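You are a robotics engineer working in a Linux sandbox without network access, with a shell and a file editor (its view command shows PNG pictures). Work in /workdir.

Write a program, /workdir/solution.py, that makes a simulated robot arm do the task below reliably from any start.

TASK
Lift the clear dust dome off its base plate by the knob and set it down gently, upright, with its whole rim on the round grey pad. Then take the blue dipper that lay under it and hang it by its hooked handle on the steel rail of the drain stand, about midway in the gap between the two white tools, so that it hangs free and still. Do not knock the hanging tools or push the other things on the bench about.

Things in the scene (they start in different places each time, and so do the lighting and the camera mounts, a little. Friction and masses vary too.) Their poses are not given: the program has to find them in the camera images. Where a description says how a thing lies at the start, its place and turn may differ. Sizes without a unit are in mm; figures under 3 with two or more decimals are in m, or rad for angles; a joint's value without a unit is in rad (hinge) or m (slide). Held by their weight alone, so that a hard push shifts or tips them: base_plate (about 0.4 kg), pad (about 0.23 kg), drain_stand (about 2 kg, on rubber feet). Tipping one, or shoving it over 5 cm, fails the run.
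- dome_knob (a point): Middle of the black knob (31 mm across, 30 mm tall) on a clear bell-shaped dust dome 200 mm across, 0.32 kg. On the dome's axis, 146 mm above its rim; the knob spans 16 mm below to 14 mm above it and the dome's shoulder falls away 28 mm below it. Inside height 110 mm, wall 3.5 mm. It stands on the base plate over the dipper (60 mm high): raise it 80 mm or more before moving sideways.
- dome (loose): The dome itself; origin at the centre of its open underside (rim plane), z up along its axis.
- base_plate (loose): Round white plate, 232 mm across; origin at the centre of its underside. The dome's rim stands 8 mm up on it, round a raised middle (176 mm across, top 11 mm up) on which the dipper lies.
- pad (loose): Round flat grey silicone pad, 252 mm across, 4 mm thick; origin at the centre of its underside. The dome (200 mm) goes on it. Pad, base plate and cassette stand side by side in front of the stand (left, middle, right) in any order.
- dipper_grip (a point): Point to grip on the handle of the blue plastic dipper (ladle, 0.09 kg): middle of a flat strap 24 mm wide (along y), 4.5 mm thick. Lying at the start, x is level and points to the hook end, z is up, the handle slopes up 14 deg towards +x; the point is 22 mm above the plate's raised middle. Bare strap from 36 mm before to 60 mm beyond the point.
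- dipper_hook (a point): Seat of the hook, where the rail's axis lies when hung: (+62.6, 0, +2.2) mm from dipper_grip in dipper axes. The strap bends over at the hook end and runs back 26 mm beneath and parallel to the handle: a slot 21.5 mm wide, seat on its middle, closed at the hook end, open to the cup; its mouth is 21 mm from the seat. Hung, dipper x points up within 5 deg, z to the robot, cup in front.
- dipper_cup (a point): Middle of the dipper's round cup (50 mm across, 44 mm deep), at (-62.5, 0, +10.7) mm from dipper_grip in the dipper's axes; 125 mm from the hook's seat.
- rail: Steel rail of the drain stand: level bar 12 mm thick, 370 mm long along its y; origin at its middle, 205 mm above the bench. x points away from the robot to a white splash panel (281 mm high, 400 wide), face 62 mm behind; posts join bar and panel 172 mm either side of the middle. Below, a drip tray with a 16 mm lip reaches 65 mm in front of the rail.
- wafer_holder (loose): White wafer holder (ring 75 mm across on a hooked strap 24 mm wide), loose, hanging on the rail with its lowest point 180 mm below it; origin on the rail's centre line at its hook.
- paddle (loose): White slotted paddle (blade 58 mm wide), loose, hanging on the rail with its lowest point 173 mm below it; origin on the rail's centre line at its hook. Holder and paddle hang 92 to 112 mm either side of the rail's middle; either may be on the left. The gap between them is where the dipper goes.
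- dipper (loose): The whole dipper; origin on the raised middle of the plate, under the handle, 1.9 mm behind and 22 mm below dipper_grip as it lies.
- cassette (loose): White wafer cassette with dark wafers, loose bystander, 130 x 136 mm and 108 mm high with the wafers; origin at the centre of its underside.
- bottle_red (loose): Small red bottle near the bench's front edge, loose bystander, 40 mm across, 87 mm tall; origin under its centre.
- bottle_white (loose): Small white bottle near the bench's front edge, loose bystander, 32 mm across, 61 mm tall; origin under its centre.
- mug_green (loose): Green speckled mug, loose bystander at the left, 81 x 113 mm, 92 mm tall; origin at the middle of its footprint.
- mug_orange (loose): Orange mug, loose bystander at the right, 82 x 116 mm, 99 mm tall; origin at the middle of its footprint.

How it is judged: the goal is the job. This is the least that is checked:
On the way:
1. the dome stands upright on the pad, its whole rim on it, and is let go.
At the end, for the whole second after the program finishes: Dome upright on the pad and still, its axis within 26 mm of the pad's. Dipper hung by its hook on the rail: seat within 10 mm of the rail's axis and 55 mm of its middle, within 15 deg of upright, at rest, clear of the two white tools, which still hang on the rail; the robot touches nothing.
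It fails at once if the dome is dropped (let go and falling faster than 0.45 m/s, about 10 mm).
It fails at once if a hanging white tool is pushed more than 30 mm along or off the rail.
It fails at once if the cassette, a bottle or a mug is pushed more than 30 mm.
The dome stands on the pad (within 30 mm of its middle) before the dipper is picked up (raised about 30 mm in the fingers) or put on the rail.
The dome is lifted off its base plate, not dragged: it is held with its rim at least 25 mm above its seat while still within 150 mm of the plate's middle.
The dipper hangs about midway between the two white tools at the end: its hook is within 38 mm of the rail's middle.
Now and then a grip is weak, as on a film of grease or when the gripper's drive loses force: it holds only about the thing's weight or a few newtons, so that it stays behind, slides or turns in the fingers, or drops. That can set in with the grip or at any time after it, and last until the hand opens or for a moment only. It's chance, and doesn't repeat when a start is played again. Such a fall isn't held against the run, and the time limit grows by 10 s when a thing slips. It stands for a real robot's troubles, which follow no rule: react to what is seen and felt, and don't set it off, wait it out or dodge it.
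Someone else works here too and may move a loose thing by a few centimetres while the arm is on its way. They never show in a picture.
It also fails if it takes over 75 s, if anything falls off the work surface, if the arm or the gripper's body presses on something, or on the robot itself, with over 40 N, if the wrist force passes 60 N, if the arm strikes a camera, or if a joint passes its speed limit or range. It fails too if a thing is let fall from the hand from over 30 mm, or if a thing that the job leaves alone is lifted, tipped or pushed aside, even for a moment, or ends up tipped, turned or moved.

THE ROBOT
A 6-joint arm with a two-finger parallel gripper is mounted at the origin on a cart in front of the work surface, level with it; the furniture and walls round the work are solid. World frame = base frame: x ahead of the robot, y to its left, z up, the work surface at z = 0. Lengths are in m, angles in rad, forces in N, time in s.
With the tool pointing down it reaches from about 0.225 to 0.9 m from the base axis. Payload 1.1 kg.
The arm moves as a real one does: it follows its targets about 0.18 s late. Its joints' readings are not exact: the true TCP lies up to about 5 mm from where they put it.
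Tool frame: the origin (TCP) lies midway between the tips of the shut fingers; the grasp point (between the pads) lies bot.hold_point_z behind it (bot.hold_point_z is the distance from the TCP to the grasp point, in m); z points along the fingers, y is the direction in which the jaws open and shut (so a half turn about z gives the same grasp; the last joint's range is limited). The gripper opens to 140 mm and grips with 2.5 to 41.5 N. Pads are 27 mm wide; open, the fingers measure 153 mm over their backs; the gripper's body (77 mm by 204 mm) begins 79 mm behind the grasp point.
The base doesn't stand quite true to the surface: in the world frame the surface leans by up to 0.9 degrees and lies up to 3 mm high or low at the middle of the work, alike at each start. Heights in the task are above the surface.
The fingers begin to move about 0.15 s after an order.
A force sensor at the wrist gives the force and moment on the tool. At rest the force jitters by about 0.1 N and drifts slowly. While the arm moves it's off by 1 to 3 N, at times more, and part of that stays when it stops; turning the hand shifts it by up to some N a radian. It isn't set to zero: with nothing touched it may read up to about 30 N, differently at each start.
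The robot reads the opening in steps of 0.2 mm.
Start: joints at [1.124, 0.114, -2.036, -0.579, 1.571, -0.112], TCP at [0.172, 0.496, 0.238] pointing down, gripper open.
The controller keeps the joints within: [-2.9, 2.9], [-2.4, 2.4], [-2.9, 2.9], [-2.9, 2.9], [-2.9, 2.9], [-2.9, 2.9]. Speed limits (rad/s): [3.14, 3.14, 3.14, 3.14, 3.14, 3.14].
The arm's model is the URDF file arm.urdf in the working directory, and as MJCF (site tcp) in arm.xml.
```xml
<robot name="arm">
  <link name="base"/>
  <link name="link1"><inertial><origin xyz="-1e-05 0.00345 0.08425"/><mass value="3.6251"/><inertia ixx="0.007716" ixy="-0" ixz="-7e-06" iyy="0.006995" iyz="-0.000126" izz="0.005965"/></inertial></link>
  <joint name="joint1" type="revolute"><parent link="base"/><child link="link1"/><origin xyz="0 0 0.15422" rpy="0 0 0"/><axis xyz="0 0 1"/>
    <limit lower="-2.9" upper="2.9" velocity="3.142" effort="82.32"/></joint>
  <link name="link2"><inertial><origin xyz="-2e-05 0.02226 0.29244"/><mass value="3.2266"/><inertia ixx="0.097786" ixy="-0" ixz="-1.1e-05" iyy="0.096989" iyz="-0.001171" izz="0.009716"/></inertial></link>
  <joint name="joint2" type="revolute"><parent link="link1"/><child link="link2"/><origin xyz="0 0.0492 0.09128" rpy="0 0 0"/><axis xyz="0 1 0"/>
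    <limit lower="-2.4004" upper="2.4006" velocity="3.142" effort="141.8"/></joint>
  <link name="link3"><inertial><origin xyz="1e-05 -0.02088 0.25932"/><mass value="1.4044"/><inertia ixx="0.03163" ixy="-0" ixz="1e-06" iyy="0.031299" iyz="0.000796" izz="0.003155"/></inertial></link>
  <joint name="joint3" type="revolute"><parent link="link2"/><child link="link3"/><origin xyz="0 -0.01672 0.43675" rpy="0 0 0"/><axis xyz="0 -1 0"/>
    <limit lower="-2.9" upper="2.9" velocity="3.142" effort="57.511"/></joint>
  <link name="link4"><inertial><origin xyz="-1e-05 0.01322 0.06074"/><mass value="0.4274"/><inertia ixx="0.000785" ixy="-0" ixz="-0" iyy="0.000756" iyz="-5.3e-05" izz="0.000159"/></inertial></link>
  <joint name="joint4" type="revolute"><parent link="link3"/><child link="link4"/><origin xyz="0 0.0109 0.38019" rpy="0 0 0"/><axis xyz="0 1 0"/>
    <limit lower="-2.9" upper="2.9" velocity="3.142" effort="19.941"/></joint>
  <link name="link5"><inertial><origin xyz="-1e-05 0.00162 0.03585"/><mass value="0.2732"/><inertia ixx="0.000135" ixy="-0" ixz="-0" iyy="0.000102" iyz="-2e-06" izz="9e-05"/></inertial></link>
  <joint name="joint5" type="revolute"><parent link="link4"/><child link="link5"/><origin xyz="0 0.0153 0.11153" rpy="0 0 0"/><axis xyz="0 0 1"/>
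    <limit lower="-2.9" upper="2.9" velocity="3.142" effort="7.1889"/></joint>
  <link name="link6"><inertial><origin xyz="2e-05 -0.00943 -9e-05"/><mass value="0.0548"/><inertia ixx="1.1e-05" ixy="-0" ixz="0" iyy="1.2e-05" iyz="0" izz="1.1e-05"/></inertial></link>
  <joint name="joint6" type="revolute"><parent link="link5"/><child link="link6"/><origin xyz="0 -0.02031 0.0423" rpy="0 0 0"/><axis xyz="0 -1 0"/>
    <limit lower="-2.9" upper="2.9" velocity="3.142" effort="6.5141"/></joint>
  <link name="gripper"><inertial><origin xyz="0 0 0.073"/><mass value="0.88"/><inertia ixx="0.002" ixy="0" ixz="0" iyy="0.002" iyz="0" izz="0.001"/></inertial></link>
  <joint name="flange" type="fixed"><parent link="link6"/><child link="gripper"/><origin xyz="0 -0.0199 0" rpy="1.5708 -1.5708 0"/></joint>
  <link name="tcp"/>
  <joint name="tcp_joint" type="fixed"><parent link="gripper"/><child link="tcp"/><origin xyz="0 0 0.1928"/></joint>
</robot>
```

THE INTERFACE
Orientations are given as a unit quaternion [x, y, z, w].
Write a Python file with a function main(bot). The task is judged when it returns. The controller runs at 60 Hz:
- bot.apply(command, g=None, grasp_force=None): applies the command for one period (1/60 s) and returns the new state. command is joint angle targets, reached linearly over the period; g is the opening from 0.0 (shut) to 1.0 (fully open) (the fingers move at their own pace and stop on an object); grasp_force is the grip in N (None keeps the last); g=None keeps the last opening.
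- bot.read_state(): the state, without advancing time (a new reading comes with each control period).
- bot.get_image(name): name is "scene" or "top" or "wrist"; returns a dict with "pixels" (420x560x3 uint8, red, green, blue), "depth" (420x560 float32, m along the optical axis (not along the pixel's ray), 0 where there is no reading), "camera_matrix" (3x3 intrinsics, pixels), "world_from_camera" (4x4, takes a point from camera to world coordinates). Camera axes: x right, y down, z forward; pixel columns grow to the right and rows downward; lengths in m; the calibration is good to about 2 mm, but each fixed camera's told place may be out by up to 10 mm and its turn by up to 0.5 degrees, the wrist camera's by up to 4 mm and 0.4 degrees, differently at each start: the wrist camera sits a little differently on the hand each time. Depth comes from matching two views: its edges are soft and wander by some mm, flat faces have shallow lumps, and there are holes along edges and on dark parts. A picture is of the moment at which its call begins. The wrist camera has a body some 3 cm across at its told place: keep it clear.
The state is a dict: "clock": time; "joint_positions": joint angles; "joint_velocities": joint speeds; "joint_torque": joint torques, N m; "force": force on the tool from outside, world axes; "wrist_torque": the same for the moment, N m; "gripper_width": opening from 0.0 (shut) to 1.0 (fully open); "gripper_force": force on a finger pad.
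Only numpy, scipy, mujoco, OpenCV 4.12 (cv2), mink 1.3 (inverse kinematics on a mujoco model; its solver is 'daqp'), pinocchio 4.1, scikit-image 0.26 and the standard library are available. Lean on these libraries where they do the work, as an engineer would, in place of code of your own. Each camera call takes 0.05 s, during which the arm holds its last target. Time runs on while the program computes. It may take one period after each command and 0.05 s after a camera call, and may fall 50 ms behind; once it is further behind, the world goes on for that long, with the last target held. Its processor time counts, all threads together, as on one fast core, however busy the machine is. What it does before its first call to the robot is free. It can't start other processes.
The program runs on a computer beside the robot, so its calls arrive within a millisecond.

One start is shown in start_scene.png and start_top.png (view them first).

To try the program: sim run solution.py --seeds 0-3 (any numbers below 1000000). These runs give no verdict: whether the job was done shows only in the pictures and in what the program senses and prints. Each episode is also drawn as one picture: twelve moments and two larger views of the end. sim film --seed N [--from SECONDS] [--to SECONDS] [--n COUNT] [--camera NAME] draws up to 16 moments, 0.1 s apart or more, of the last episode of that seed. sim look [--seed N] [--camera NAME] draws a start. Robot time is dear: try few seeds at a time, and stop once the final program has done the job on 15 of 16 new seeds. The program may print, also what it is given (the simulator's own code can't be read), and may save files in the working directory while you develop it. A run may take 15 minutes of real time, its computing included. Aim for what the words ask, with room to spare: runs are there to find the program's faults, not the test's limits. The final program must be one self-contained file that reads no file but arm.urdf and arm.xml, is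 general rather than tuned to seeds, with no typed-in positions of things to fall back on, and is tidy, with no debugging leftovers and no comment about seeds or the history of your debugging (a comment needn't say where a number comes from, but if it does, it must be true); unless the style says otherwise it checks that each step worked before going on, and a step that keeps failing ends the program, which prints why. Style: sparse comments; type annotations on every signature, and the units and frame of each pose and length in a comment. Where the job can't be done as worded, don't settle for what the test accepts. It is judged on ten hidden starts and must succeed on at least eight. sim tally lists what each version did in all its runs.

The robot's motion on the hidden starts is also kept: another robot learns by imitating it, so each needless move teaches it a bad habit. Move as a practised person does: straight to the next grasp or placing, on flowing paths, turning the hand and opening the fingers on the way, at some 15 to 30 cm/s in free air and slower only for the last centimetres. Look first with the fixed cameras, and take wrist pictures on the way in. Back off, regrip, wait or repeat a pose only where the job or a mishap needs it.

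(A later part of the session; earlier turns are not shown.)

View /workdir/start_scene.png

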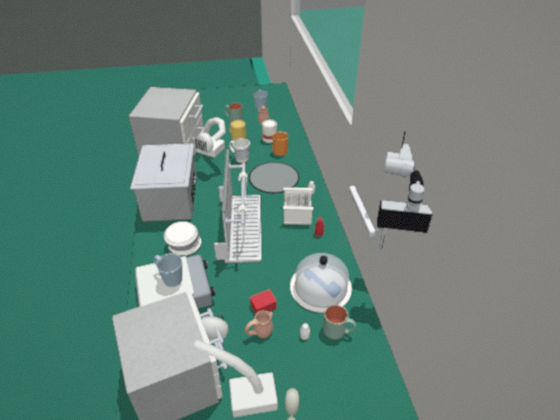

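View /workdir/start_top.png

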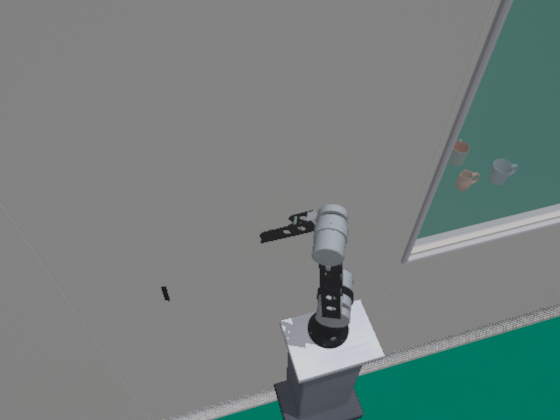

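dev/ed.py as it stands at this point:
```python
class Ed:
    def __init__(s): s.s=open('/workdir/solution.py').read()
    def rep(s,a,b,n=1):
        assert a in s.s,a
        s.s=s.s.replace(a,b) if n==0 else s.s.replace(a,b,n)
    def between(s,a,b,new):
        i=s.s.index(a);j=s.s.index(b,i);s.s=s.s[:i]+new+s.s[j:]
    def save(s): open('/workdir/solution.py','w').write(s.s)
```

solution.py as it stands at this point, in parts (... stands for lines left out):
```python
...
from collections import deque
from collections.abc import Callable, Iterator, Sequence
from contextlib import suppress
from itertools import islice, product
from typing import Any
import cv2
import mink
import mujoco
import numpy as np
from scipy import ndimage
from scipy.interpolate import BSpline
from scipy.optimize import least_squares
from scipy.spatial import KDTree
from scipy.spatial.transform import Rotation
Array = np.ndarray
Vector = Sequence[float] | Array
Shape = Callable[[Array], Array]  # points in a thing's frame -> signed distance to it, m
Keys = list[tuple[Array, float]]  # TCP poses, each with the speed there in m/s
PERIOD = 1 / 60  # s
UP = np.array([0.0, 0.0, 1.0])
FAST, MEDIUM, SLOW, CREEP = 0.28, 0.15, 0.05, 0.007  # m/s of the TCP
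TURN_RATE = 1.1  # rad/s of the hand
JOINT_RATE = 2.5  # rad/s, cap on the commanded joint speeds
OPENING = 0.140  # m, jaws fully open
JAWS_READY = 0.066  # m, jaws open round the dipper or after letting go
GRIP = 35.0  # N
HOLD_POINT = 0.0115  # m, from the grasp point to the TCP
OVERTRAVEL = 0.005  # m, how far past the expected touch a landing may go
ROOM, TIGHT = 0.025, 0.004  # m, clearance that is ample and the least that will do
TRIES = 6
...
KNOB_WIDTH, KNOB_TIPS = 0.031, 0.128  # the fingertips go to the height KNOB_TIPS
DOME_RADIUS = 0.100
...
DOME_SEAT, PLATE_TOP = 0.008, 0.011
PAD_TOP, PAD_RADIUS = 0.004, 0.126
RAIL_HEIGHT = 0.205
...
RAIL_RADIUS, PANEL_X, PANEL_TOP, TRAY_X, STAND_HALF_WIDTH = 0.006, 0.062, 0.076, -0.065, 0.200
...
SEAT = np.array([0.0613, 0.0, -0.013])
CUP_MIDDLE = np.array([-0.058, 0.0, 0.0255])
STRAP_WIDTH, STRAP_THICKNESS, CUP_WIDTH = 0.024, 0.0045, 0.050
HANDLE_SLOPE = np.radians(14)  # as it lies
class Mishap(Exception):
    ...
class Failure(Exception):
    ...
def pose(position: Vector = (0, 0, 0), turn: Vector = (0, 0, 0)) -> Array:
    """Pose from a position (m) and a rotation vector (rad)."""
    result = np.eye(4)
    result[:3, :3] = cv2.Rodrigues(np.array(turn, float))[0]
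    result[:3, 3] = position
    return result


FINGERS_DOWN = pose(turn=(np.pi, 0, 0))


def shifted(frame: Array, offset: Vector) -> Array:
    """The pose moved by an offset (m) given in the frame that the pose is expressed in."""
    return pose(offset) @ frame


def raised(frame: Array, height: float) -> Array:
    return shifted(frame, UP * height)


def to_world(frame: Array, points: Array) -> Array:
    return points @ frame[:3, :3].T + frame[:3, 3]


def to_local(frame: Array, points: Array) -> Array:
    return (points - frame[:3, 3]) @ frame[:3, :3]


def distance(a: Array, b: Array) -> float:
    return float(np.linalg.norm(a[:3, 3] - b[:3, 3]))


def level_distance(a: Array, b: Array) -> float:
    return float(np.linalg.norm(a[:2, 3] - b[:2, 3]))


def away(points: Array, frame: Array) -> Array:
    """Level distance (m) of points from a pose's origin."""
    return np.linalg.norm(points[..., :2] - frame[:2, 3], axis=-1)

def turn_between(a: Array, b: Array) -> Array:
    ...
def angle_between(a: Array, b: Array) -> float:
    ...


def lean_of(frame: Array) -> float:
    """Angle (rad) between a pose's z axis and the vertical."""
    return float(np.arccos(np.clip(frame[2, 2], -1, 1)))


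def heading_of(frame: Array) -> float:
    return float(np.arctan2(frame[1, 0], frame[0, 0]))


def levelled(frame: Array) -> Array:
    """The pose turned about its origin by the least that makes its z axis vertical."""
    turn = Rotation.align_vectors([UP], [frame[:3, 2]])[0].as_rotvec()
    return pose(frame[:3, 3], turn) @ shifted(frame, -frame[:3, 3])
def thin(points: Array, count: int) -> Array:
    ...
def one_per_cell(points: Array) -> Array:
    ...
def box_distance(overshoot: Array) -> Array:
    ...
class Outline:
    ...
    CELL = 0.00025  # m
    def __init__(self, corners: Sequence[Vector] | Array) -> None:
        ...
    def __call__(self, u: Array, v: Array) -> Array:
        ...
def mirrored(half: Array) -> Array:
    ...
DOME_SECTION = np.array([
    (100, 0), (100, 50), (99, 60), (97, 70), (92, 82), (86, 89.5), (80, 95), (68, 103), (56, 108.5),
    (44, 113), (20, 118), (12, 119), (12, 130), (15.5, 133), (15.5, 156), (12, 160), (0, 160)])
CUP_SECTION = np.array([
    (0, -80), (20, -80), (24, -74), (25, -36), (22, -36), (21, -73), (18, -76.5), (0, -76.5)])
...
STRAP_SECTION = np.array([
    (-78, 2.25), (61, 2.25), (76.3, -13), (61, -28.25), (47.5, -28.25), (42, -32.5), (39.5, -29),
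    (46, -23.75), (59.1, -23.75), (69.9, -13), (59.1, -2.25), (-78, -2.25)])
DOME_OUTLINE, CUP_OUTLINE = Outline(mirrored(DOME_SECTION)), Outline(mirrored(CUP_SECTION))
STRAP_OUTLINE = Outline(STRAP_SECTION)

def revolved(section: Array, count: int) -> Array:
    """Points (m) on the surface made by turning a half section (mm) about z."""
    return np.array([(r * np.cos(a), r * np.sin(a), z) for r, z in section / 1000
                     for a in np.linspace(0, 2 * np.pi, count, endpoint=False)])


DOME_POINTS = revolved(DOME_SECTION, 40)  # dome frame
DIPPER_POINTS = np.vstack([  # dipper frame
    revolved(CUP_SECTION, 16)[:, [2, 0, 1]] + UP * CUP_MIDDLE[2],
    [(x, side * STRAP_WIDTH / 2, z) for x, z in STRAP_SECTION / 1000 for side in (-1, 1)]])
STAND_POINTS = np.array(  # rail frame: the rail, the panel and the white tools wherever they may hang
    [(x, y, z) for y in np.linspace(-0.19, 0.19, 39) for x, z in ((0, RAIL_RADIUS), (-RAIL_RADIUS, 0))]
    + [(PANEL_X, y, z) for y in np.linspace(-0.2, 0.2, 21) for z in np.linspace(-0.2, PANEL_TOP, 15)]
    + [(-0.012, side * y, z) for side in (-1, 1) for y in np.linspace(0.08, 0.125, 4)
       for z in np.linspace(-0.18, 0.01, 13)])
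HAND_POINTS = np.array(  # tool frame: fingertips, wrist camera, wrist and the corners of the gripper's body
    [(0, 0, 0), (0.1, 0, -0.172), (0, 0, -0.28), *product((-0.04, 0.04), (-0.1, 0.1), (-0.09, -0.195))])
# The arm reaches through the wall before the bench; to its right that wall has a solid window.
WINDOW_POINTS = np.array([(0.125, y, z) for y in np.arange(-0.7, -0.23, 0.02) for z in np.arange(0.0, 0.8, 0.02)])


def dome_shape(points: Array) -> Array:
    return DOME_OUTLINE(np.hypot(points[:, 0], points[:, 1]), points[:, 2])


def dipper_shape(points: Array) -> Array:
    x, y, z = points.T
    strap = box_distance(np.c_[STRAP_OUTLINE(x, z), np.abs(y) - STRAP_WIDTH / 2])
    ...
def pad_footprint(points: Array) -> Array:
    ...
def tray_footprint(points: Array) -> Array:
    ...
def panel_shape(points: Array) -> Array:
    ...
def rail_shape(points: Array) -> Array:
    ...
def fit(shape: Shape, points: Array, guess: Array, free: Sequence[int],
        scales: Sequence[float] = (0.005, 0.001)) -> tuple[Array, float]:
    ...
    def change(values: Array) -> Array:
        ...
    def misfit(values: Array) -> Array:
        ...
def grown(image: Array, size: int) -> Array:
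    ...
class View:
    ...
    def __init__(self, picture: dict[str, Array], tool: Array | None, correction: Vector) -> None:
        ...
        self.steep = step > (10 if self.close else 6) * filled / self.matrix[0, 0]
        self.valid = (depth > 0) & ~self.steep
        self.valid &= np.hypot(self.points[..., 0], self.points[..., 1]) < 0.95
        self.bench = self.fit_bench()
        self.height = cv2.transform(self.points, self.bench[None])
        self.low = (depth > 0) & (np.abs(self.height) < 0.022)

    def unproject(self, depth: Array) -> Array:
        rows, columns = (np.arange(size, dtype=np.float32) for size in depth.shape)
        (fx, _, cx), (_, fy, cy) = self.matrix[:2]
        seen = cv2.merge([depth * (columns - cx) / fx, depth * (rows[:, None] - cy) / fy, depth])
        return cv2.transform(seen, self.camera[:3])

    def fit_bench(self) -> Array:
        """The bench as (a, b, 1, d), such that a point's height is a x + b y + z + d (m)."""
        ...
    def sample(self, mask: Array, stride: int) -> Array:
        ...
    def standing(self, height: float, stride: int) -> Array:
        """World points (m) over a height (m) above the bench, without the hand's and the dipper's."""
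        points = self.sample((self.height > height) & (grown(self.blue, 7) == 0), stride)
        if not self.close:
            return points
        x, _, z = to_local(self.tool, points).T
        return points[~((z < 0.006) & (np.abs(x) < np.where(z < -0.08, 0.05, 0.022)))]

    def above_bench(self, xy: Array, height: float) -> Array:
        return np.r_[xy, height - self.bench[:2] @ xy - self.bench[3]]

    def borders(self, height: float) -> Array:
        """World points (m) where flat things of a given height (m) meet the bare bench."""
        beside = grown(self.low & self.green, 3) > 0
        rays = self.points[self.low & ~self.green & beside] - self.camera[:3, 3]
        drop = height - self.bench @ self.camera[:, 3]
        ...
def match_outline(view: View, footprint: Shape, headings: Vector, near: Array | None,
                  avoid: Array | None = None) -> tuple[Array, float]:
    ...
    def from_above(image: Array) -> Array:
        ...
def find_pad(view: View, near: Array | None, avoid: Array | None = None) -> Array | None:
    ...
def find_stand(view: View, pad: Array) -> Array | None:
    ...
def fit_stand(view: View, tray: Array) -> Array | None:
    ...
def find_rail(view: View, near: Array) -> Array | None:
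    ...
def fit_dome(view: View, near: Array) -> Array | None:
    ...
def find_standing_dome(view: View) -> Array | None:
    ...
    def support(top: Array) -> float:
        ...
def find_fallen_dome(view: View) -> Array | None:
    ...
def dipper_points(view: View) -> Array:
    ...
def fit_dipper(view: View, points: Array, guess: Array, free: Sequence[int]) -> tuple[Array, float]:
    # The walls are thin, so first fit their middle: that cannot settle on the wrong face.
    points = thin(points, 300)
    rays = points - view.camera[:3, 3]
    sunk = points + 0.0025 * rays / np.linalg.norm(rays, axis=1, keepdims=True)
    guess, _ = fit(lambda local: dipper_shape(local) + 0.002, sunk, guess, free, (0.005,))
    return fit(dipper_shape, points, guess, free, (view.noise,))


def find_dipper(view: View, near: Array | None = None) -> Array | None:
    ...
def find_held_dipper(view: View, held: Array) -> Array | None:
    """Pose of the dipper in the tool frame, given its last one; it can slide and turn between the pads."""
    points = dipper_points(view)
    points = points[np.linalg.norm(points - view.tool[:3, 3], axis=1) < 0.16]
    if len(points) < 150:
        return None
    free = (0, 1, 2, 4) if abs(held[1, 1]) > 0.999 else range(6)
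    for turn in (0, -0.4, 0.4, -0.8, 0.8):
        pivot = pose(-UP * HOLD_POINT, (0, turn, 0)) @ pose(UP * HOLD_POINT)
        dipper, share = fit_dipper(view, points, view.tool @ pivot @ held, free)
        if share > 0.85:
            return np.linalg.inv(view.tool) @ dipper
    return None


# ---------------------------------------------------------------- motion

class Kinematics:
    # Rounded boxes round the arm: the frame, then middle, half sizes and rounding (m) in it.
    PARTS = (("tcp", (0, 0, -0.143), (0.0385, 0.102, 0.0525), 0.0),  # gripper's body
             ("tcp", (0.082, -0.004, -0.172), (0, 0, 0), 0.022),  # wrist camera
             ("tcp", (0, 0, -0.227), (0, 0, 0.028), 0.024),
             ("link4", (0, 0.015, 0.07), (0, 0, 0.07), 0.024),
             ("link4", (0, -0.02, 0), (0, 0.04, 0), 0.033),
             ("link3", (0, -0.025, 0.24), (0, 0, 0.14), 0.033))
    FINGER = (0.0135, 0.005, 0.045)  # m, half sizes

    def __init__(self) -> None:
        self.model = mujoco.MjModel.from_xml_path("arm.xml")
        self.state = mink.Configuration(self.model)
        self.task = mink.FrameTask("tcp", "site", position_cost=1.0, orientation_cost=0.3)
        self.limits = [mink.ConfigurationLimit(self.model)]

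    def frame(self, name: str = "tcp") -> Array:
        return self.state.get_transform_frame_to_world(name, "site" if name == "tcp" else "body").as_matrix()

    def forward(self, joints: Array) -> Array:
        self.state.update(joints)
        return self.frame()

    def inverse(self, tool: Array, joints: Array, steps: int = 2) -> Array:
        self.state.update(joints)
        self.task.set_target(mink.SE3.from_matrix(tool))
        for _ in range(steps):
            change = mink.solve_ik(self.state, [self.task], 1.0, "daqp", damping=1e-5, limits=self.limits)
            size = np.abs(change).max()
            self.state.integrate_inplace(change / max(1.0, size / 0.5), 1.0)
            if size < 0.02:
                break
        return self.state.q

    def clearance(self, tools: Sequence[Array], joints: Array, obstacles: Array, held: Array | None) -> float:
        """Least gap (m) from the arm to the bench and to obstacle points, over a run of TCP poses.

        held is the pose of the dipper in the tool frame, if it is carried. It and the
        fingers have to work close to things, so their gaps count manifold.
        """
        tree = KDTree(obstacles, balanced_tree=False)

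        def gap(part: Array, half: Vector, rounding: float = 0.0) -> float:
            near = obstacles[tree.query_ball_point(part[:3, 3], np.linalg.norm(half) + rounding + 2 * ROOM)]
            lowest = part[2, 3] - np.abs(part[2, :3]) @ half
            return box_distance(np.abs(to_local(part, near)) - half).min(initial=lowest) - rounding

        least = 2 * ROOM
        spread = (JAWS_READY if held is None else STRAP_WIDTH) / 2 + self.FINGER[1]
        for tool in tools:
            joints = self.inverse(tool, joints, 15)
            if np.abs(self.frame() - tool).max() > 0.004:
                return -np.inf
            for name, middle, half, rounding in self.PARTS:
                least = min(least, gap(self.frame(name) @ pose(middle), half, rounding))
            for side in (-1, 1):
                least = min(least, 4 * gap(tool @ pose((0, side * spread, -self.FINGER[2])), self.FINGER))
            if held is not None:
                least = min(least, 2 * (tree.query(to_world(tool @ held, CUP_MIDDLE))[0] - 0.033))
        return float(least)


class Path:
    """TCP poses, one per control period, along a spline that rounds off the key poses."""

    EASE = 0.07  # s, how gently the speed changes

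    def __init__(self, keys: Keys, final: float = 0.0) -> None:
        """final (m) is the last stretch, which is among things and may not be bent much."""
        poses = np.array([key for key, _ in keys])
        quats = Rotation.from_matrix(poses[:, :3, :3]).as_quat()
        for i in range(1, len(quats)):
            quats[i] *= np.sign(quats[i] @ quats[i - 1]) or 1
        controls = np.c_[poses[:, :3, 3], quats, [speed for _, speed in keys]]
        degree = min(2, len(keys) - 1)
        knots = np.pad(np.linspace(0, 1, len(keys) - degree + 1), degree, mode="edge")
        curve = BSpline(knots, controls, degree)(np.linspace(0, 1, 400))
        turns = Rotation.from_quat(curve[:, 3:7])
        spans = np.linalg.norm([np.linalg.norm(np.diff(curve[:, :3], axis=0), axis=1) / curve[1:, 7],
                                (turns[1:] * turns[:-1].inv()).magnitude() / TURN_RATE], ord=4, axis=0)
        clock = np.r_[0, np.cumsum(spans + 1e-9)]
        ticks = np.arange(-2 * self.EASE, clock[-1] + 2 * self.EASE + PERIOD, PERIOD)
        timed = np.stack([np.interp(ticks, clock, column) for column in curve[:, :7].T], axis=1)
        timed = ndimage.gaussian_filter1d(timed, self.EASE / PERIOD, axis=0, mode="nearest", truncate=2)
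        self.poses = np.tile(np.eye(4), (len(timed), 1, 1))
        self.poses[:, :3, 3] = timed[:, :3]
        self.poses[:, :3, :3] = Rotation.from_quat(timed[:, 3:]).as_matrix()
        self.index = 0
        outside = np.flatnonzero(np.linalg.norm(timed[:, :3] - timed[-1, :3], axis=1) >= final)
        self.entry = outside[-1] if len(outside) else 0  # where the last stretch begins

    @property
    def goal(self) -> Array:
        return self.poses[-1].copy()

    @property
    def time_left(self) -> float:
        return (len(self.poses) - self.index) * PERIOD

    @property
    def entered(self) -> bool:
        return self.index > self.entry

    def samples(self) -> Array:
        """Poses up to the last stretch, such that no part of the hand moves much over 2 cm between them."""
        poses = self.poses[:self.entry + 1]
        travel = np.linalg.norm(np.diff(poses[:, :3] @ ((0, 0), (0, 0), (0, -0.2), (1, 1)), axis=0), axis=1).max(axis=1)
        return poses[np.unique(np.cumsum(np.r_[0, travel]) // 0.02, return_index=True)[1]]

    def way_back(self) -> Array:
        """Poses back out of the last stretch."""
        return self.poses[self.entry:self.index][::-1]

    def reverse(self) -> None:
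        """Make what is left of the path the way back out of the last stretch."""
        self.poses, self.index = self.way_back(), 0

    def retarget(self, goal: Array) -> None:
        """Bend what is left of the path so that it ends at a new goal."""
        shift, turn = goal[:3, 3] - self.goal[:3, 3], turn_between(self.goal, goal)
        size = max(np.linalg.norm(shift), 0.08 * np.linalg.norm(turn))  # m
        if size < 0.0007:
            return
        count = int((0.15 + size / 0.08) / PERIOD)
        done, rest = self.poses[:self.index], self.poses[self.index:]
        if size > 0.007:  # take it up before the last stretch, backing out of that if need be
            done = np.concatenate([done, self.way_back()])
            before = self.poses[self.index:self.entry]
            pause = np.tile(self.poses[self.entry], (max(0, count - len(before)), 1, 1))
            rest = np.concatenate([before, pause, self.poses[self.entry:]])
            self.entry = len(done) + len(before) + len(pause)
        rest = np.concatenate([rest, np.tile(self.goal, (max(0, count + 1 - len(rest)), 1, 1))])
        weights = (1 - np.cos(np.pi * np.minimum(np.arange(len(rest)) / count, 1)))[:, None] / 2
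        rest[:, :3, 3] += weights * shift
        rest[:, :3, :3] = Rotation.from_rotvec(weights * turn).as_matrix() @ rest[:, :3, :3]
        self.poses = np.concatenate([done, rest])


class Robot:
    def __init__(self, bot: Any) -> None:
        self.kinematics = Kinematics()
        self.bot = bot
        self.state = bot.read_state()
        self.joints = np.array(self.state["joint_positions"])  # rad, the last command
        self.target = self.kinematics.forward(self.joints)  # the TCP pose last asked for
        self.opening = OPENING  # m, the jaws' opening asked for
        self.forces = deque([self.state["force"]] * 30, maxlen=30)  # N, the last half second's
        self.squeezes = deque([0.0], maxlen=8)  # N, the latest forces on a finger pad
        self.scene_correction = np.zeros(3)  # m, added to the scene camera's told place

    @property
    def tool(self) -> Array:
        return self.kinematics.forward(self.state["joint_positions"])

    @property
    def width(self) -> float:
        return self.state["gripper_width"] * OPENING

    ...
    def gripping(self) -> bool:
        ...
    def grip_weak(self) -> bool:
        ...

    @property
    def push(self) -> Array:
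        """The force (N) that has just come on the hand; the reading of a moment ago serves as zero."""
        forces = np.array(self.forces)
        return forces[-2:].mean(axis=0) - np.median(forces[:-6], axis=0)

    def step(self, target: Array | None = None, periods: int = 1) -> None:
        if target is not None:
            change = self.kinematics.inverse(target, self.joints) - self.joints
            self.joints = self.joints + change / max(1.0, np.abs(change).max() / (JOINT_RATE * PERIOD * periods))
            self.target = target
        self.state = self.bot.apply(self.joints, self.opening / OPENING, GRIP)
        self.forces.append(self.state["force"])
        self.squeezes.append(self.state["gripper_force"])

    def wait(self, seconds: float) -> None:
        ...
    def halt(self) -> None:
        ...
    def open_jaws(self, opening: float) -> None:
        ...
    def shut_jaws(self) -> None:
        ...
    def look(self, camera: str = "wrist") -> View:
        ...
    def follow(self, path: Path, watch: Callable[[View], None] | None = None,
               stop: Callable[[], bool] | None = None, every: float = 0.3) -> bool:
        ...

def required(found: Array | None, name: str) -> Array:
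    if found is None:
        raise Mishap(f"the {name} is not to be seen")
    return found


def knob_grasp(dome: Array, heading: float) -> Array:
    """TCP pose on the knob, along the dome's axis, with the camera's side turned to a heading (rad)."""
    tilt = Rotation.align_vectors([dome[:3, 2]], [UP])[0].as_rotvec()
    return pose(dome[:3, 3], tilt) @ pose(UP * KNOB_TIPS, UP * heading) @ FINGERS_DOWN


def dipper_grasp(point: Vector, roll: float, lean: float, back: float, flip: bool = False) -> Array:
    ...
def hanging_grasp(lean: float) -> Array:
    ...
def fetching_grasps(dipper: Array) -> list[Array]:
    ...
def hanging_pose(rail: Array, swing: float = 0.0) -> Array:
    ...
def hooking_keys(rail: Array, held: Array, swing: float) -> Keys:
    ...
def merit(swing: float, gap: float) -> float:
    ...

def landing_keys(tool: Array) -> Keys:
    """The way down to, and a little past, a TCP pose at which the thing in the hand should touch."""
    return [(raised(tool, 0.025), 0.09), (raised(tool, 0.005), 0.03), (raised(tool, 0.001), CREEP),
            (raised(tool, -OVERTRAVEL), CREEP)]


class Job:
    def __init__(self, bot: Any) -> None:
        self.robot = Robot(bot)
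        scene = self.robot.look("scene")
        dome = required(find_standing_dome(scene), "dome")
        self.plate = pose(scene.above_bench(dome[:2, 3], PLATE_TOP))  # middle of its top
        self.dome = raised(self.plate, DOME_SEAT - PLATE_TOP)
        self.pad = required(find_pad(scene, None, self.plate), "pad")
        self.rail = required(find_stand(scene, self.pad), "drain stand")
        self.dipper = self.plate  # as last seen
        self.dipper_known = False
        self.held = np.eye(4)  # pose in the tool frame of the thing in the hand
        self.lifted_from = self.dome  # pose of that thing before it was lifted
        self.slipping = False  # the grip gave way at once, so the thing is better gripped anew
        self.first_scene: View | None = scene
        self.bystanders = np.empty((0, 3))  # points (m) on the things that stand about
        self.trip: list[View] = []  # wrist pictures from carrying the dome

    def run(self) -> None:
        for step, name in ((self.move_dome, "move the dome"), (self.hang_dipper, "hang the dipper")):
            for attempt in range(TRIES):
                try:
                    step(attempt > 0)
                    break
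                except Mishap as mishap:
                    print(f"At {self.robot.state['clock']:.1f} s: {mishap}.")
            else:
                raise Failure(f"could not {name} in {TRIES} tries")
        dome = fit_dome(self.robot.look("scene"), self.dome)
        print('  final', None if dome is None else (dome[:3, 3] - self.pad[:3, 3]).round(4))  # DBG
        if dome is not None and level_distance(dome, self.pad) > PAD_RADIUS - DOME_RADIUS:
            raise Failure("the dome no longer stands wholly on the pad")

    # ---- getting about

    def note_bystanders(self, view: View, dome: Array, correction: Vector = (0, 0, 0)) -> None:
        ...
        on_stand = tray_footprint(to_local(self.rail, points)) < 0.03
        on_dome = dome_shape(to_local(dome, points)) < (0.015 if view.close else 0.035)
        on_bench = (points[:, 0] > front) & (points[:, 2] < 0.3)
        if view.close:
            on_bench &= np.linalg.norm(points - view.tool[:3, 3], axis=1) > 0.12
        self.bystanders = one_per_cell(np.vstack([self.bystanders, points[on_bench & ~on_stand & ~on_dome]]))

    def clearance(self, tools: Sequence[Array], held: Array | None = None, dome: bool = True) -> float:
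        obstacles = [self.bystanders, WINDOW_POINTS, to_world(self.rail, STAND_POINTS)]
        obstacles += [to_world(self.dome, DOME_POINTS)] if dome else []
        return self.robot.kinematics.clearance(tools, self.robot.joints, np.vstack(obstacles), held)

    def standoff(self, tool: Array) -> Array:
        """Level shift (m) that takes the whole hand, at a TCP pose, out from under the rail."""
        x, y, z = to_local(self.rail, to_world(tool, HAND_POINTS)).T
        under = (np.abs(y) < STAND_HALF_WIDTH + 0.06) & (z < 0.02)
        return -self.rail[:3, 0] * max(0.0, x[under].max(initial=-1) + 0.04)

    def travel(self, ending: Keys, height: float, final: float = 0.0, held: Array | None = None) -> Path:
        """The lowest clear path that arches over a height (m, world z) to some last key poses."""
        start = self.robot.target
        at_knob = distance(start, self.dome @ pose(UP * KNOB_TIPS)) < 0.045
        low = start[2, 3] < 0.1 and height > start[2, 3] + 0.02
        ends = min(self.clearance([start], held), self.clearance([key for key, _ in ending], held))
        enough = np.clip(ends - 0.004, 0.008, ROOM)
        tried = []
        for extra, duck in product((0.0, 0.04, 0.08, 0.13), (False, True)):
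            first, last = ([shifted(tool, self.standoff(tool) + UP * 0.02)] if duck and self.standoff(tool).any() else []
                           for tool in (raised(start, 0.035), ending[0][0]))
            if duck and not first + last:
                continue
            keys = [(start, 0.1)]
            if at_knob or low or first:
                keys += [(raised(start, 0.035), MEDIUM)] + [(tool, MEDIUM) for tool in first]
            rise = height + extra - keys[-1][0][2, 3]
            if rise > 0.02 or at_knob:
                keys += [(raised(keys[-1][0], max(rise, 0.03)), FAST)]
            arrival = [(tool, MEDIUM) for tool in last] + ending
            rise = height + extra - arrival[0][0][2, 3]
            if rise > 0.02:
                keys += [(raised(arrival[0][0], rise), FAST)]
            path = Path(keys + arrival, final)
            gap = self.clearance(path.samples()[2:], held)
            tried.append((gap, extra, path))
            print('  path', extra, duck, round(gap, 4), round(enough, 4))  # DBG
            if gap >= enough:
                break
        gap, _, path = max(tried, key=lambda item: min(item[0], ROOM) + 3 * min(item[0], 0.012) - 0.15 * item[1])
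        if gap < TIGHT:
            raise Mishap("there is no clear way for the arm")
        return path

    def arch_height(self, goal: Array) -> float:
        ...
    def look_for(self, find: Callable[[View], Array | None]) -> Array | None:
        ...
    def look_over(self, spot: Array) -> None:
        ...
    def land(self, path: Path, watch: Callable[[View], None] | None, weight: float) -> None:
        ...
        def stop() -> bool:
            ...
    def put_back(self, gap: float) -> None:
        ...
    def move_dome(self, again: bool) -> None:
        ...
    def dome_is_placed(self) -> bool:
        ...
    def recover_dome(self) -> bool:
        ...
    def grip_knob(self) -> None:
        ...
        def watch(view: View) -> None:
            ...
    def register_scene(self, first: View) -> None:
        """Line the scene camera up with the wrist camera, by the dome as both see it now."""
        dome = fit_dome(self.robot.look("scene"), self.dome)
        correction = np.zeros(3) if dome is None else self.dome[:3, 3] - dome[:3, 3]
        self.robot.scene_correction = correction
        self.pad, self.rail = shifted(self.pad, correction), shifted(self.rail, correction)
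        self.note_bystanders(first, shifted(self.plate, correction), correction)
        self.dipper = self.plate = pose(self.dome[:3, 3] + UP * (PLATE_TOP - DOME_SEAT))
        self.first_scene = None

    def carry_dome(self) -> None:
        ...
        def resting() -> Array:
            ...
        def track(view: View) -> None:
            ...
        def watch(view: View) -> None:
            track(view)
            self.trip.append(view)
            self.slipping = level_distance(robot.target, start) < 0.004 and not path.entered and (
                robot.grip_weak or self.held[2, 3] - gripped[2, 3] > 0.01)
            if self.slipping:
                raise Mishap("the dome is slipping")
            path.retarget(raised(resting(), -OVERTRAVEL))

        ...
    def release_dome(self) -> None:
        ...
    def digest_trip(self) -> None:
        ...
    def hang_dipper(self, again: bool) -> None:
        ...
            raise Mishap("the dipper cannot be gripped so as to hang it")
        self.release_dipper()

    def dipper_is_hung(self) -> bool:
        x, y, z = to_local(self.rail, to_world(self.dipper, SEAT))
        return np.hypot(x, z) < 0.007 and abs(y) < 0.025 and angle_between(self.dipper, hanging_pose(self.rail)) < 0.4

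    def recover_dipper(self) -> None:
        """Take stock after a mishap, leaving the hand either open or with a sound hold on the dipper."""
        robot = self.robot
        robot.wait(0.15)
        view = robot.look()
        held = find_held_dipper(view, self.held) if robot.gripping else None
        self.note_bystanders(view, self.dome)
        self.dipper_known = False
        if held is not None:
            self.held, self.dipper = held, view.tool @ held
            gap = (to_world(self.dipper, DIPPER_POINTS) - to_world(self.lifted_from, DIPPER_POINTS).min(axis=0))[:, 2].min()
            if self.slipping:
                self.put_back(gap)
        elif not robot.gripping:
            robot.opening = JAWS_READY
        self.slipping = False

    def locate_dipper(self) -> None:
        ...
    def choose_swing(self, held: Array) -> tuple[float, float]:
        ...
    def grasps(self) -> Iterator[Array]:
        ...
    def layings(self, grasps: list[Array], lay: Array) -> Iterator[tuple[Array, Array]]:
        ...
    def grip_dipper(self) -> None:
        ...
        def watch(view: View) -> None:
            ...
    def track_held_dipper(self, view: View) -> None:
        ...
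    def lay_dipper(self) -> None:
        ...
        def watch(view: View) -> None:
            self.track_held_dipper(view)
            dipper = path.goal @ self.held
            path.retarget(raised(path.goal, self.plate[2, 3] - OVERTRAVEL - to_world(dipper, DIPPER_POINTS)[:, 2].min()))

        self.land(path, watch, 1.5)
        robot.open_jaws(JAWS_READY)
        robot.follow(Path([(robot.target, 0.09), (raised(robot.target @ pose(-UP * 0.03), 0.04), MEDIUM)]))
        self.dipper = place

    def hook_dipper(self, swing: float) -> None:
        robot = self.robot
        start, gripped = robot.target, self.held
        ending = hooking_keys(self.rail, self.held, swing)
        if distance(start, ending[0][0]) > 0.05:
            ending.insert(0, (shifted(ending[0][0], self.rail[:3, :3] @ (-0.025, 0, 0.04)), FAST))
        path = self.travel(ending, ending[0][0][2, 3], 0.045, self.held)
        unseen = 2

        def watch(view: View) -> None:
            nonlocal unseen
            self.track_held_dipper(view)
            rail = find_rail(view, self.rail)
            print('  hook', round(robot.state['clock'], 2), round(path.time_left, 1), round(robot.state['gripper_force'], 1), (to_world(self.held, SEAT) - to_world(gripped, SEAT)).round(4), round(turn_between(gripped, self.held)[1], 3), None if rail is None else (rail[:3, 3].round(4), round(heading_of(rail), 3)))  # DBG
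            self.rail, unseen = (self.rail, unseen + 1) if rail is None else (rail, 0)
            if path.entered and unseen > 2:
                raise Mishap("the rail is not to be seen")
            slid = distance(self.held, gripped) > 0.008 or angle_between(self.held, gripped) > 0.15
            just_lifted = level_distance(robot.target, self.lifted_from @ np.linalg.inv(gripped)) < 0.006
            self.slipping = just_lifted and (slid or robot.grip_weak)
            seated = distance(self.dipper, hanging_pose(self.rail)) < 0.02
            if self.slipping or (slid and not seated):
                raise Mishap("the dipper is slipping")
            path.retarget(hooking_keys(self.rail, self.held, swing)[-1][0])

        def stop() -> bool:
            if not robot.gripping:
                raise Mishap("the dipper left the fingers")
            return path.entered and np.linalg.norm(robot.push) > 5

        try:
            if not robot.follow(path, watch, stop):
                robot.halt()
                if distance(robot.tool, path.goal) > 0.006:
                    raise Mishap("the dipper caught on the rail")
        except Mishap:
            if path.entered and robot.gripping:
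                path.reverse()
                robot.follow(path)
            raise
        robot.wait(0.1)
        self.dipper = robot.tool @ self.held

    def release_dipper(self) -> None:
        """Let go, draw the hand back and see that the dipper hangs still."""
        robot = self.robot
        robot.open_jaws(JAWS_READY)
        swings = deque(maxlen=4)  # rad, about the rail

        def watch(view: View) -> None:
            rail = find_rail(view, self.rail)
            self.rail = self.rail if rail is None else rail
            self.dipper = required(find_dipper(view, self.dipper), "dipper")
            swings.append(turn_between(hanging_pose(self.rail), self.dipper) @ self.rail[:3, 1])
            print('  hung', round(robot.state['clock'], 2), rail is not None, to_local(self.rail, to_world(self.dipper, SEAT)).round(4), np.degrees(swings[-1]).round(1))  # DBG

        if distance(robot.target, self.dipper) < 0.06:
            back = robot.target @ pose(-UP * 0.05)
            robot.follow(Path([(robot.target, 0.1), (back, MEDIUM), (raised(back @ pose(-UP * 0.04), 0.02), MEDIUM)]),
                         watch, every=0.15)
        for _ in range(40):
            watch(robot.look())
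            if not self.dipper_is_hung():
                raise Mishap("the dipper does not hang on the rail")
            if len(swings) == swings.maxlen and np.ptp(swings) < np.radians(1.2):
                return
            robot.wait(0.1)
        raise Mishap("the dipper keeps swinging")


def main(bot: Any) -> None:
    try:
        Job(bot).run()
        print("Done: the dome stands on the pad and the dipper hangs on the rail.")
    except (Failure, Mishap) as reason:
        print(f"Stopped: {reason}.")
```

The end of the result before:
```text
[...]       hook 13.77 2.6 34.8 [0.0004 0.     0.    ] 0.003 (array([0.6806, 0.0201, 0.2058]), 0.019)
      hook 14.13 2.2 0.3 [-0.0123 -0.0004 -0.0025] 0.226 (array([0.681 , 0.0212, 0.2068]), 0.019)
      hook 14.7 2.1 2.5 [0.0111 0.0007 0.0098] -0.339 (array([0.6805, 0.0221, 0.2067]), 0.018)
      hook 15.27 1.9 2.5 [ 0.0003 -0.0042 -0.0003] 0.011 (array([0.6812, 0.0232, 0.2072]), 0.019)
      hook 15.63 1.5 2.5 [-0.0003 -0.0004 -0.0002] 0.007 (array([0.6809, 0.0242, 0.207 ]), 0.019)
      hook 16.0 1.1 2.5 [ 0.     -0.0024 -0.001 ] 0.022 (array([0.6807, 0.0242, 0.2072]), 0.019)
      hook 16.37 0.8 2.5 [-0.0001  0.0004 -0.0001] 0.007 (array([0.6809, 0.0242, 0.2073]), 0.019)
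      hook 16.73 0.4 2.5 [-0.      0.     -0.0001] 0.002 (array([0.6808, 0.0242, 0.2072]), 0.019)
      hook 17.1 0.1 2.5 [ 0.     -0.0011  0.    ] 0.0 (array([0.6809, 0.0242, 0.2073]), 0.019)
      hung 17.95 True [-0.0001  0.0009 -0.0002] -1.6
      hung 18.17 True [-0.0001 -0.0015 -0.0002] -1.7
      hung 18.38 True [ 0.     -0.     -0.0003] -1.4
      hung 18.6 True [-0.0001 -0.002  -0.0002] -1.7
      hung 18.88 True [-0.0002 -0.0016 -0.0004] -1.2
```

```bash
cd /workdir && cp solution.py dev/solution_dbg.py && sed -i '/# DBG$/d' solution.py && cat > dev/e11.py <<'P'
import sys; sys.path.insert(0,'dev')
from ed import Ed
e=Ed()
e.rep('''def raised(frame: Array, height: float) -> Array:
''','''def raised(frame: Array, height: float) -> Array:
    """The pose moved up world z by a height (m)."""
''')
e.rep('''def to_world(frame: Array, points: Array) -> Array:
''','''def to_world(frame: Array, points: Array) -> Array:
    """Points (m) in a pose's own frame, taken into the frame that the pose is expressed in."""
''')
e.rep('''def to_local(frame: Array, points: Array) -> Array:
''','''def to_local(frame: Array, points: Array) -> Array:
    """Points (m) taken into a pose's own frame."""
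''')
e.rep('''def distance(a: Array, b: Array) -> float:
''','''def distance(a: Array, b: Array) -> float:
    """Distance (m) between the origins of two poses in the same frame."""
''')
e.rep('''def level_distance(a: Array, b: Array) -> float:
''','''def level_distance(a: Array, b: Array) -> float:
    """Distance (m) between the origins of two world poses, seen from above."""
''')
e.rep('''def heading_of(frame: Array) -> float:
''','''def heading_of(frame: Array) -> float:
    """Angle (rad) of a pose's x axis round world z."""
''')
e.rep('''FINGERS_DOWN = pose(turn=(np.pi, 0, 0))''','''FINGERS_DOWN = pose(turn=(np.pi, 0, 0))  # the tool's attitude in a frame whose z is up''')
e.rep('''WINDOW_POINTS = np.array([(0.125, y, z) for y in np.arange(-0.7, -0.23, 0.02) for z in np.arange(0.0, 0.8, 0.02)])


def dome_shape''','''WINDOW_POINTS = np.array(  # world frame
    [(0.125, y, z) for y in np.arange(-0.7, -0.23, 0.02) for z in np.arange(0.0, 0.8, 0.02)])


# Shapes take points (m) in the dome's, dipper's, pad's or rail's frame.

def dome_shape''')
e.rep('''DOME_POINTS = revolved(DOME_SECTION, 40)''','''# Points on things, m.
DOME_POINTS = revolved(DOME_SECTION, 40)''')
e.rep('''    def unproject(self, depth: Array) -> Array:
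''','''    def unproject(self, depth: Array) -> Array:
        """World point (m) of each pixel, from its depth (m) along the optical axis."""
''')
e.rep('''    def above_bench(self, xy: Array, height: float) -> Array:
''','''    def above_bench(self, xy: Array, height: float) -> Array:
        """World point (m) at a given x and y, and a height (m) above the bench."""
''')
e.rep('''    # The walls are thin, so first fit''','''    """Pose of the dipper fitted to world points (m), and the share of them that lie on it."""
    # The walls are thin, so first fit''')
e.rep('''    def frame(self, name: str = "tcp") -> Array:
''','''    def frame(self, name: str = "tcp") -> Array:
        """World pose of the TCP or a link, at the joint angles last solved for."""
''')
e.rep('''    def inverse(self, tool: Array, joints: Array, steps: int = 2) -> Array:
''','''    def inverse(self, tool: Array, joints: Array, steps: int = 2) -> Array:
        """Joint angles (rad) for a TCP pose, starting from given ones."""
''')
e.rep('''        held is the pose of the dipper in the tool frame, if it is carried. It and the
        fingers have to work close to things, so their gaps count manifold.''','''        held is the pose of the dipper in the tool frame, if it is carried. The dipper and
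        the fingers have to work close to things, so their gaps are scaled up.''')
e.rep('''        travel = np.linalg.norm(np.diff(poses[:, :3] @ ((0, 0), (0, 0), (0, -0.2), (1, 1)), axis=0), axis=1).max(axis=1)
''','''        tips_and_wrist = poses[:, :3] @ np.transpose([(0, 0, 0, 1), (0, 0, -0.2, 1)])
        travel = np.linalg.norm(np.diff(tips_and_wrist, axis=0), axis=1).max(axis=1)
''')
e.rep('''    def tool(self) -> Array:
''','''    def tool(self) -> Array:
        """World pose of the TCP, by the joints' readings."""
''')
e.rep('''    def width(self) -> float:
''','''    def width(self) -> float:
        """Gap (m) between the jaws."""
''')
e.rep('''    def step(self, target: Array | None = None, periods: int = 1) -> None:
''','''    def step(self, target: Array | None = None, periods: int = 1) -> None:
        """Head for a TCP pose for one period, by as much as the joints may turn in so many periods."""
''')
e.rep('''        self.pad = required(find_pad(scene, None, self.plate), "pad")
        self.rail = required(find_stand(scene, self.pad), "drain stand")
''','''        self.pad = required(find_pad(scene, None, self.plate), "pad")  # middle of its top
        self.rail = required(find_stand(scene, self.pad), "drain stand")  # where the dipper is to hang
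''')
e.rep('''class Job:
''','''class Job:
    """The two steps of the job, with the world pose of each thing as it was last seen."""

''')
e.rep('''        self.dipper = self.plate  # as last seen
''','''        self.dipper = self.plate
''')
e.rep('''held: Array | None = None, dome: bool = True) -> float:
''','''held: Array | None = None, dome: bool = True) -> float:
        """Least gap (m) round the arm at TCP poses; held is a carried dipper's pose in the tool frame."""
''')
e.rep('''            first, last = ([shifted(tool, self.standoff(tool) + UP * 0.02)] if duck and self.standoff(tool).any() else []
                           for tool in (raised(start, 0.035), ending[0][0]))
''','''            first, last = (self.duck_out(tool) if duck else [] for tool in (raised(start, 0.035), ending[0][0]))
''')
e.between('    def standoff(','    def travel(','''    def duck_out(self, tool: Array) -> list[Array]:
        """The TCP pose, if one is needed, that takes the whole hand out from under the rail."""
        x, y, z = to_local(self.rail, to_world(tool, HAND_POINTS)).T
        under = (np.abs(y) < STAND_HALF_WIDTH + 0.06) & (z < 0.02)
        back = x[under].max(initial=-1) + 0.04  # m
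        return [shifted(tool, UP * 0.02 - self.rail[:3, 0] * back)] if back > 0 else []

''')
e.rep('''            gap = (to_world(self.dipper, DIPPER_POINTS) - to_world(self.lifted_from, DIPPER_POINTS).min(axis=0))[:, 2].min()
            if self.slipping:
                self.put_back(gap)
''','''            if self.slipping:
                self.put_back(lowest_point(self.dipper) - lowest_point(self.lifted_from))
''')
e.rep('''            dipper = path.goal @ self.held
            path.retarget(raised(path.goal, self.plate[2, 3] - OVERTRAVEL - to_world(dipper, DIPPER_POINTS)[:, 2].min()))
''','''            path.retarget(raised(path.goal, self.plate[2, 3] - OVERTRAVEL - lowest_point(path.goal @ self.held)))
''')
e.rep('''def knob_grasp(''','''def lowest_point(dipper: Array) -> float:
    """World z (m) of the lowest point of the dipper at a pose."""
    return float(to_world(dipper, DIPPER_POINTS)[:, 2].min())


def knob_grasp(''')
e.rep('''        swings = deque(maxlen=4)''','''        swings: deque[float] = deque(maxlen=4)''')
e.rep('''    def recover_dipper(self) -> None:''','''    def recover_dipper(self) -> None:''')
e.rep('''    def hook_dipper(self, swing: float) -> None:
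''','''    def hook_dipper(self, swing: float) -> None:
        """Carry the dipper to the rail and seat its hook there, with its cup swung out by an angle (rad)."""
''')
e.rep('''            raise Failure("the dome no longer stands wholly on the pad")
''','''            raise Failure("the dome no longer stands wholly on the pad")
        along = to_local(self.rail, to_world(self.dipper, SEAT))[1]
        print(f"Done: the dome stands {1000 * level_distance(self.dome, self.pad):.0f} mm from the pad's middle "
              f"and the dipper hangs {1000 * abs(along):.0f} mm from the middle of the gap.")
''')
e.rep('''        print("Done: the dome stands on the pad and the dipper hangs on the rail.")
''','')
e.save()
P
python dev/e11.py; python -m py_compile solution.py; awk 'length>120{print FILENAME":"FNR": "length}' solution.py; wc -l solution.py; python -m pyflakes solution.py 2>&1|head; python - <<'P'
import ast,re,collections
src=open('/workdir/solution.py').read(); t=ast.parse(src)
for n in ast.walk(t):
    if isinstance(n,ast.FunctionDef):
        miss=[a.arg for a in n.args.args if a.annotation is None and a.arg!='self']
        if miss or n.returns is None: print('ann',n.name,miss)
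        used={x.id for x in ast.walk(n) if isinstance(x,ast.Name) and isinstance(x.ctx,ast.Load)}
        st={x.id for x in ast.walk(n) if isinstance(x,ast.Name) and isinstance(x.ctx,ast.Store)}|{a.arg for a in n.args.args}
        if st-used-{'_','self'}: print('unused in',n.name,st-used-{'_','self'})
c=collections.Counter(re.findall(r'[A-Za-z_]\w*',src))
names=set()
for n in ast.walk(t):
    if isinstance(n,(ast.FunctionDef,ast.ClassDef)): names.add(n.name)
    if isinstance(n,ast.Name) and isinstance(n.ctx,ast.Store): names.add(n.id)
    if isinstance(n,ast.Attribute) and isinstance(n.ctx,ast.Store): names.add(n.attr)
    if isinstance(n,ast.alias): names.add(n.asname or n.name)
print('once:',[x for x in names if c[x]<2])
P
grep -n -i -E "seed|debug|DBG|print" solution.py
```

```text
1453 solution.py
once: ['main', '__call__']
224:def pad_footprint(points: Array) -> Array:
228:def tray_footprint(points: Array) -> Array:
344:def match_outline(view: View, footprint: Shape, headings: Vector, near: Array | None,
346:    """Pose (z = 0) at which a flat footprint best meets the bench's green, and the share of it that does.
372:        outside = footprint(to_local(pose(turn=UP * heading), offsets)).reshape(2 * half + 1, -1)
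383:    pad, share = match_outline(view, pad_footprint, [0.0], near, avoid)
391:    return fit_stand(view, match_outline(view, tray_footprint, np.radians(np.arange(-18, 19, 3)), None, pad)[0])
398:    edge = edge[(np.abs(tray_footprint(local)) < 0.02) & (local[:, 0] < 0.03)]
401:    tray, share = fit(tray_footprint, thin(edge, 300), tray, (0, 1, 5), (0.004, 0.002))
905:                    print(f"At {self.robot.state['clock']:.1f} s: {mishap}.")
912:        print(f"Done: the dome stands {1000 * level_distance(self.dome, self.pad):.0f} mm from the pad's middle "
921:        on_stand = tray_footprint(to_local(self.rail, points)) < 0.03
1453:        print(f"Stopped: {reason}.")
```

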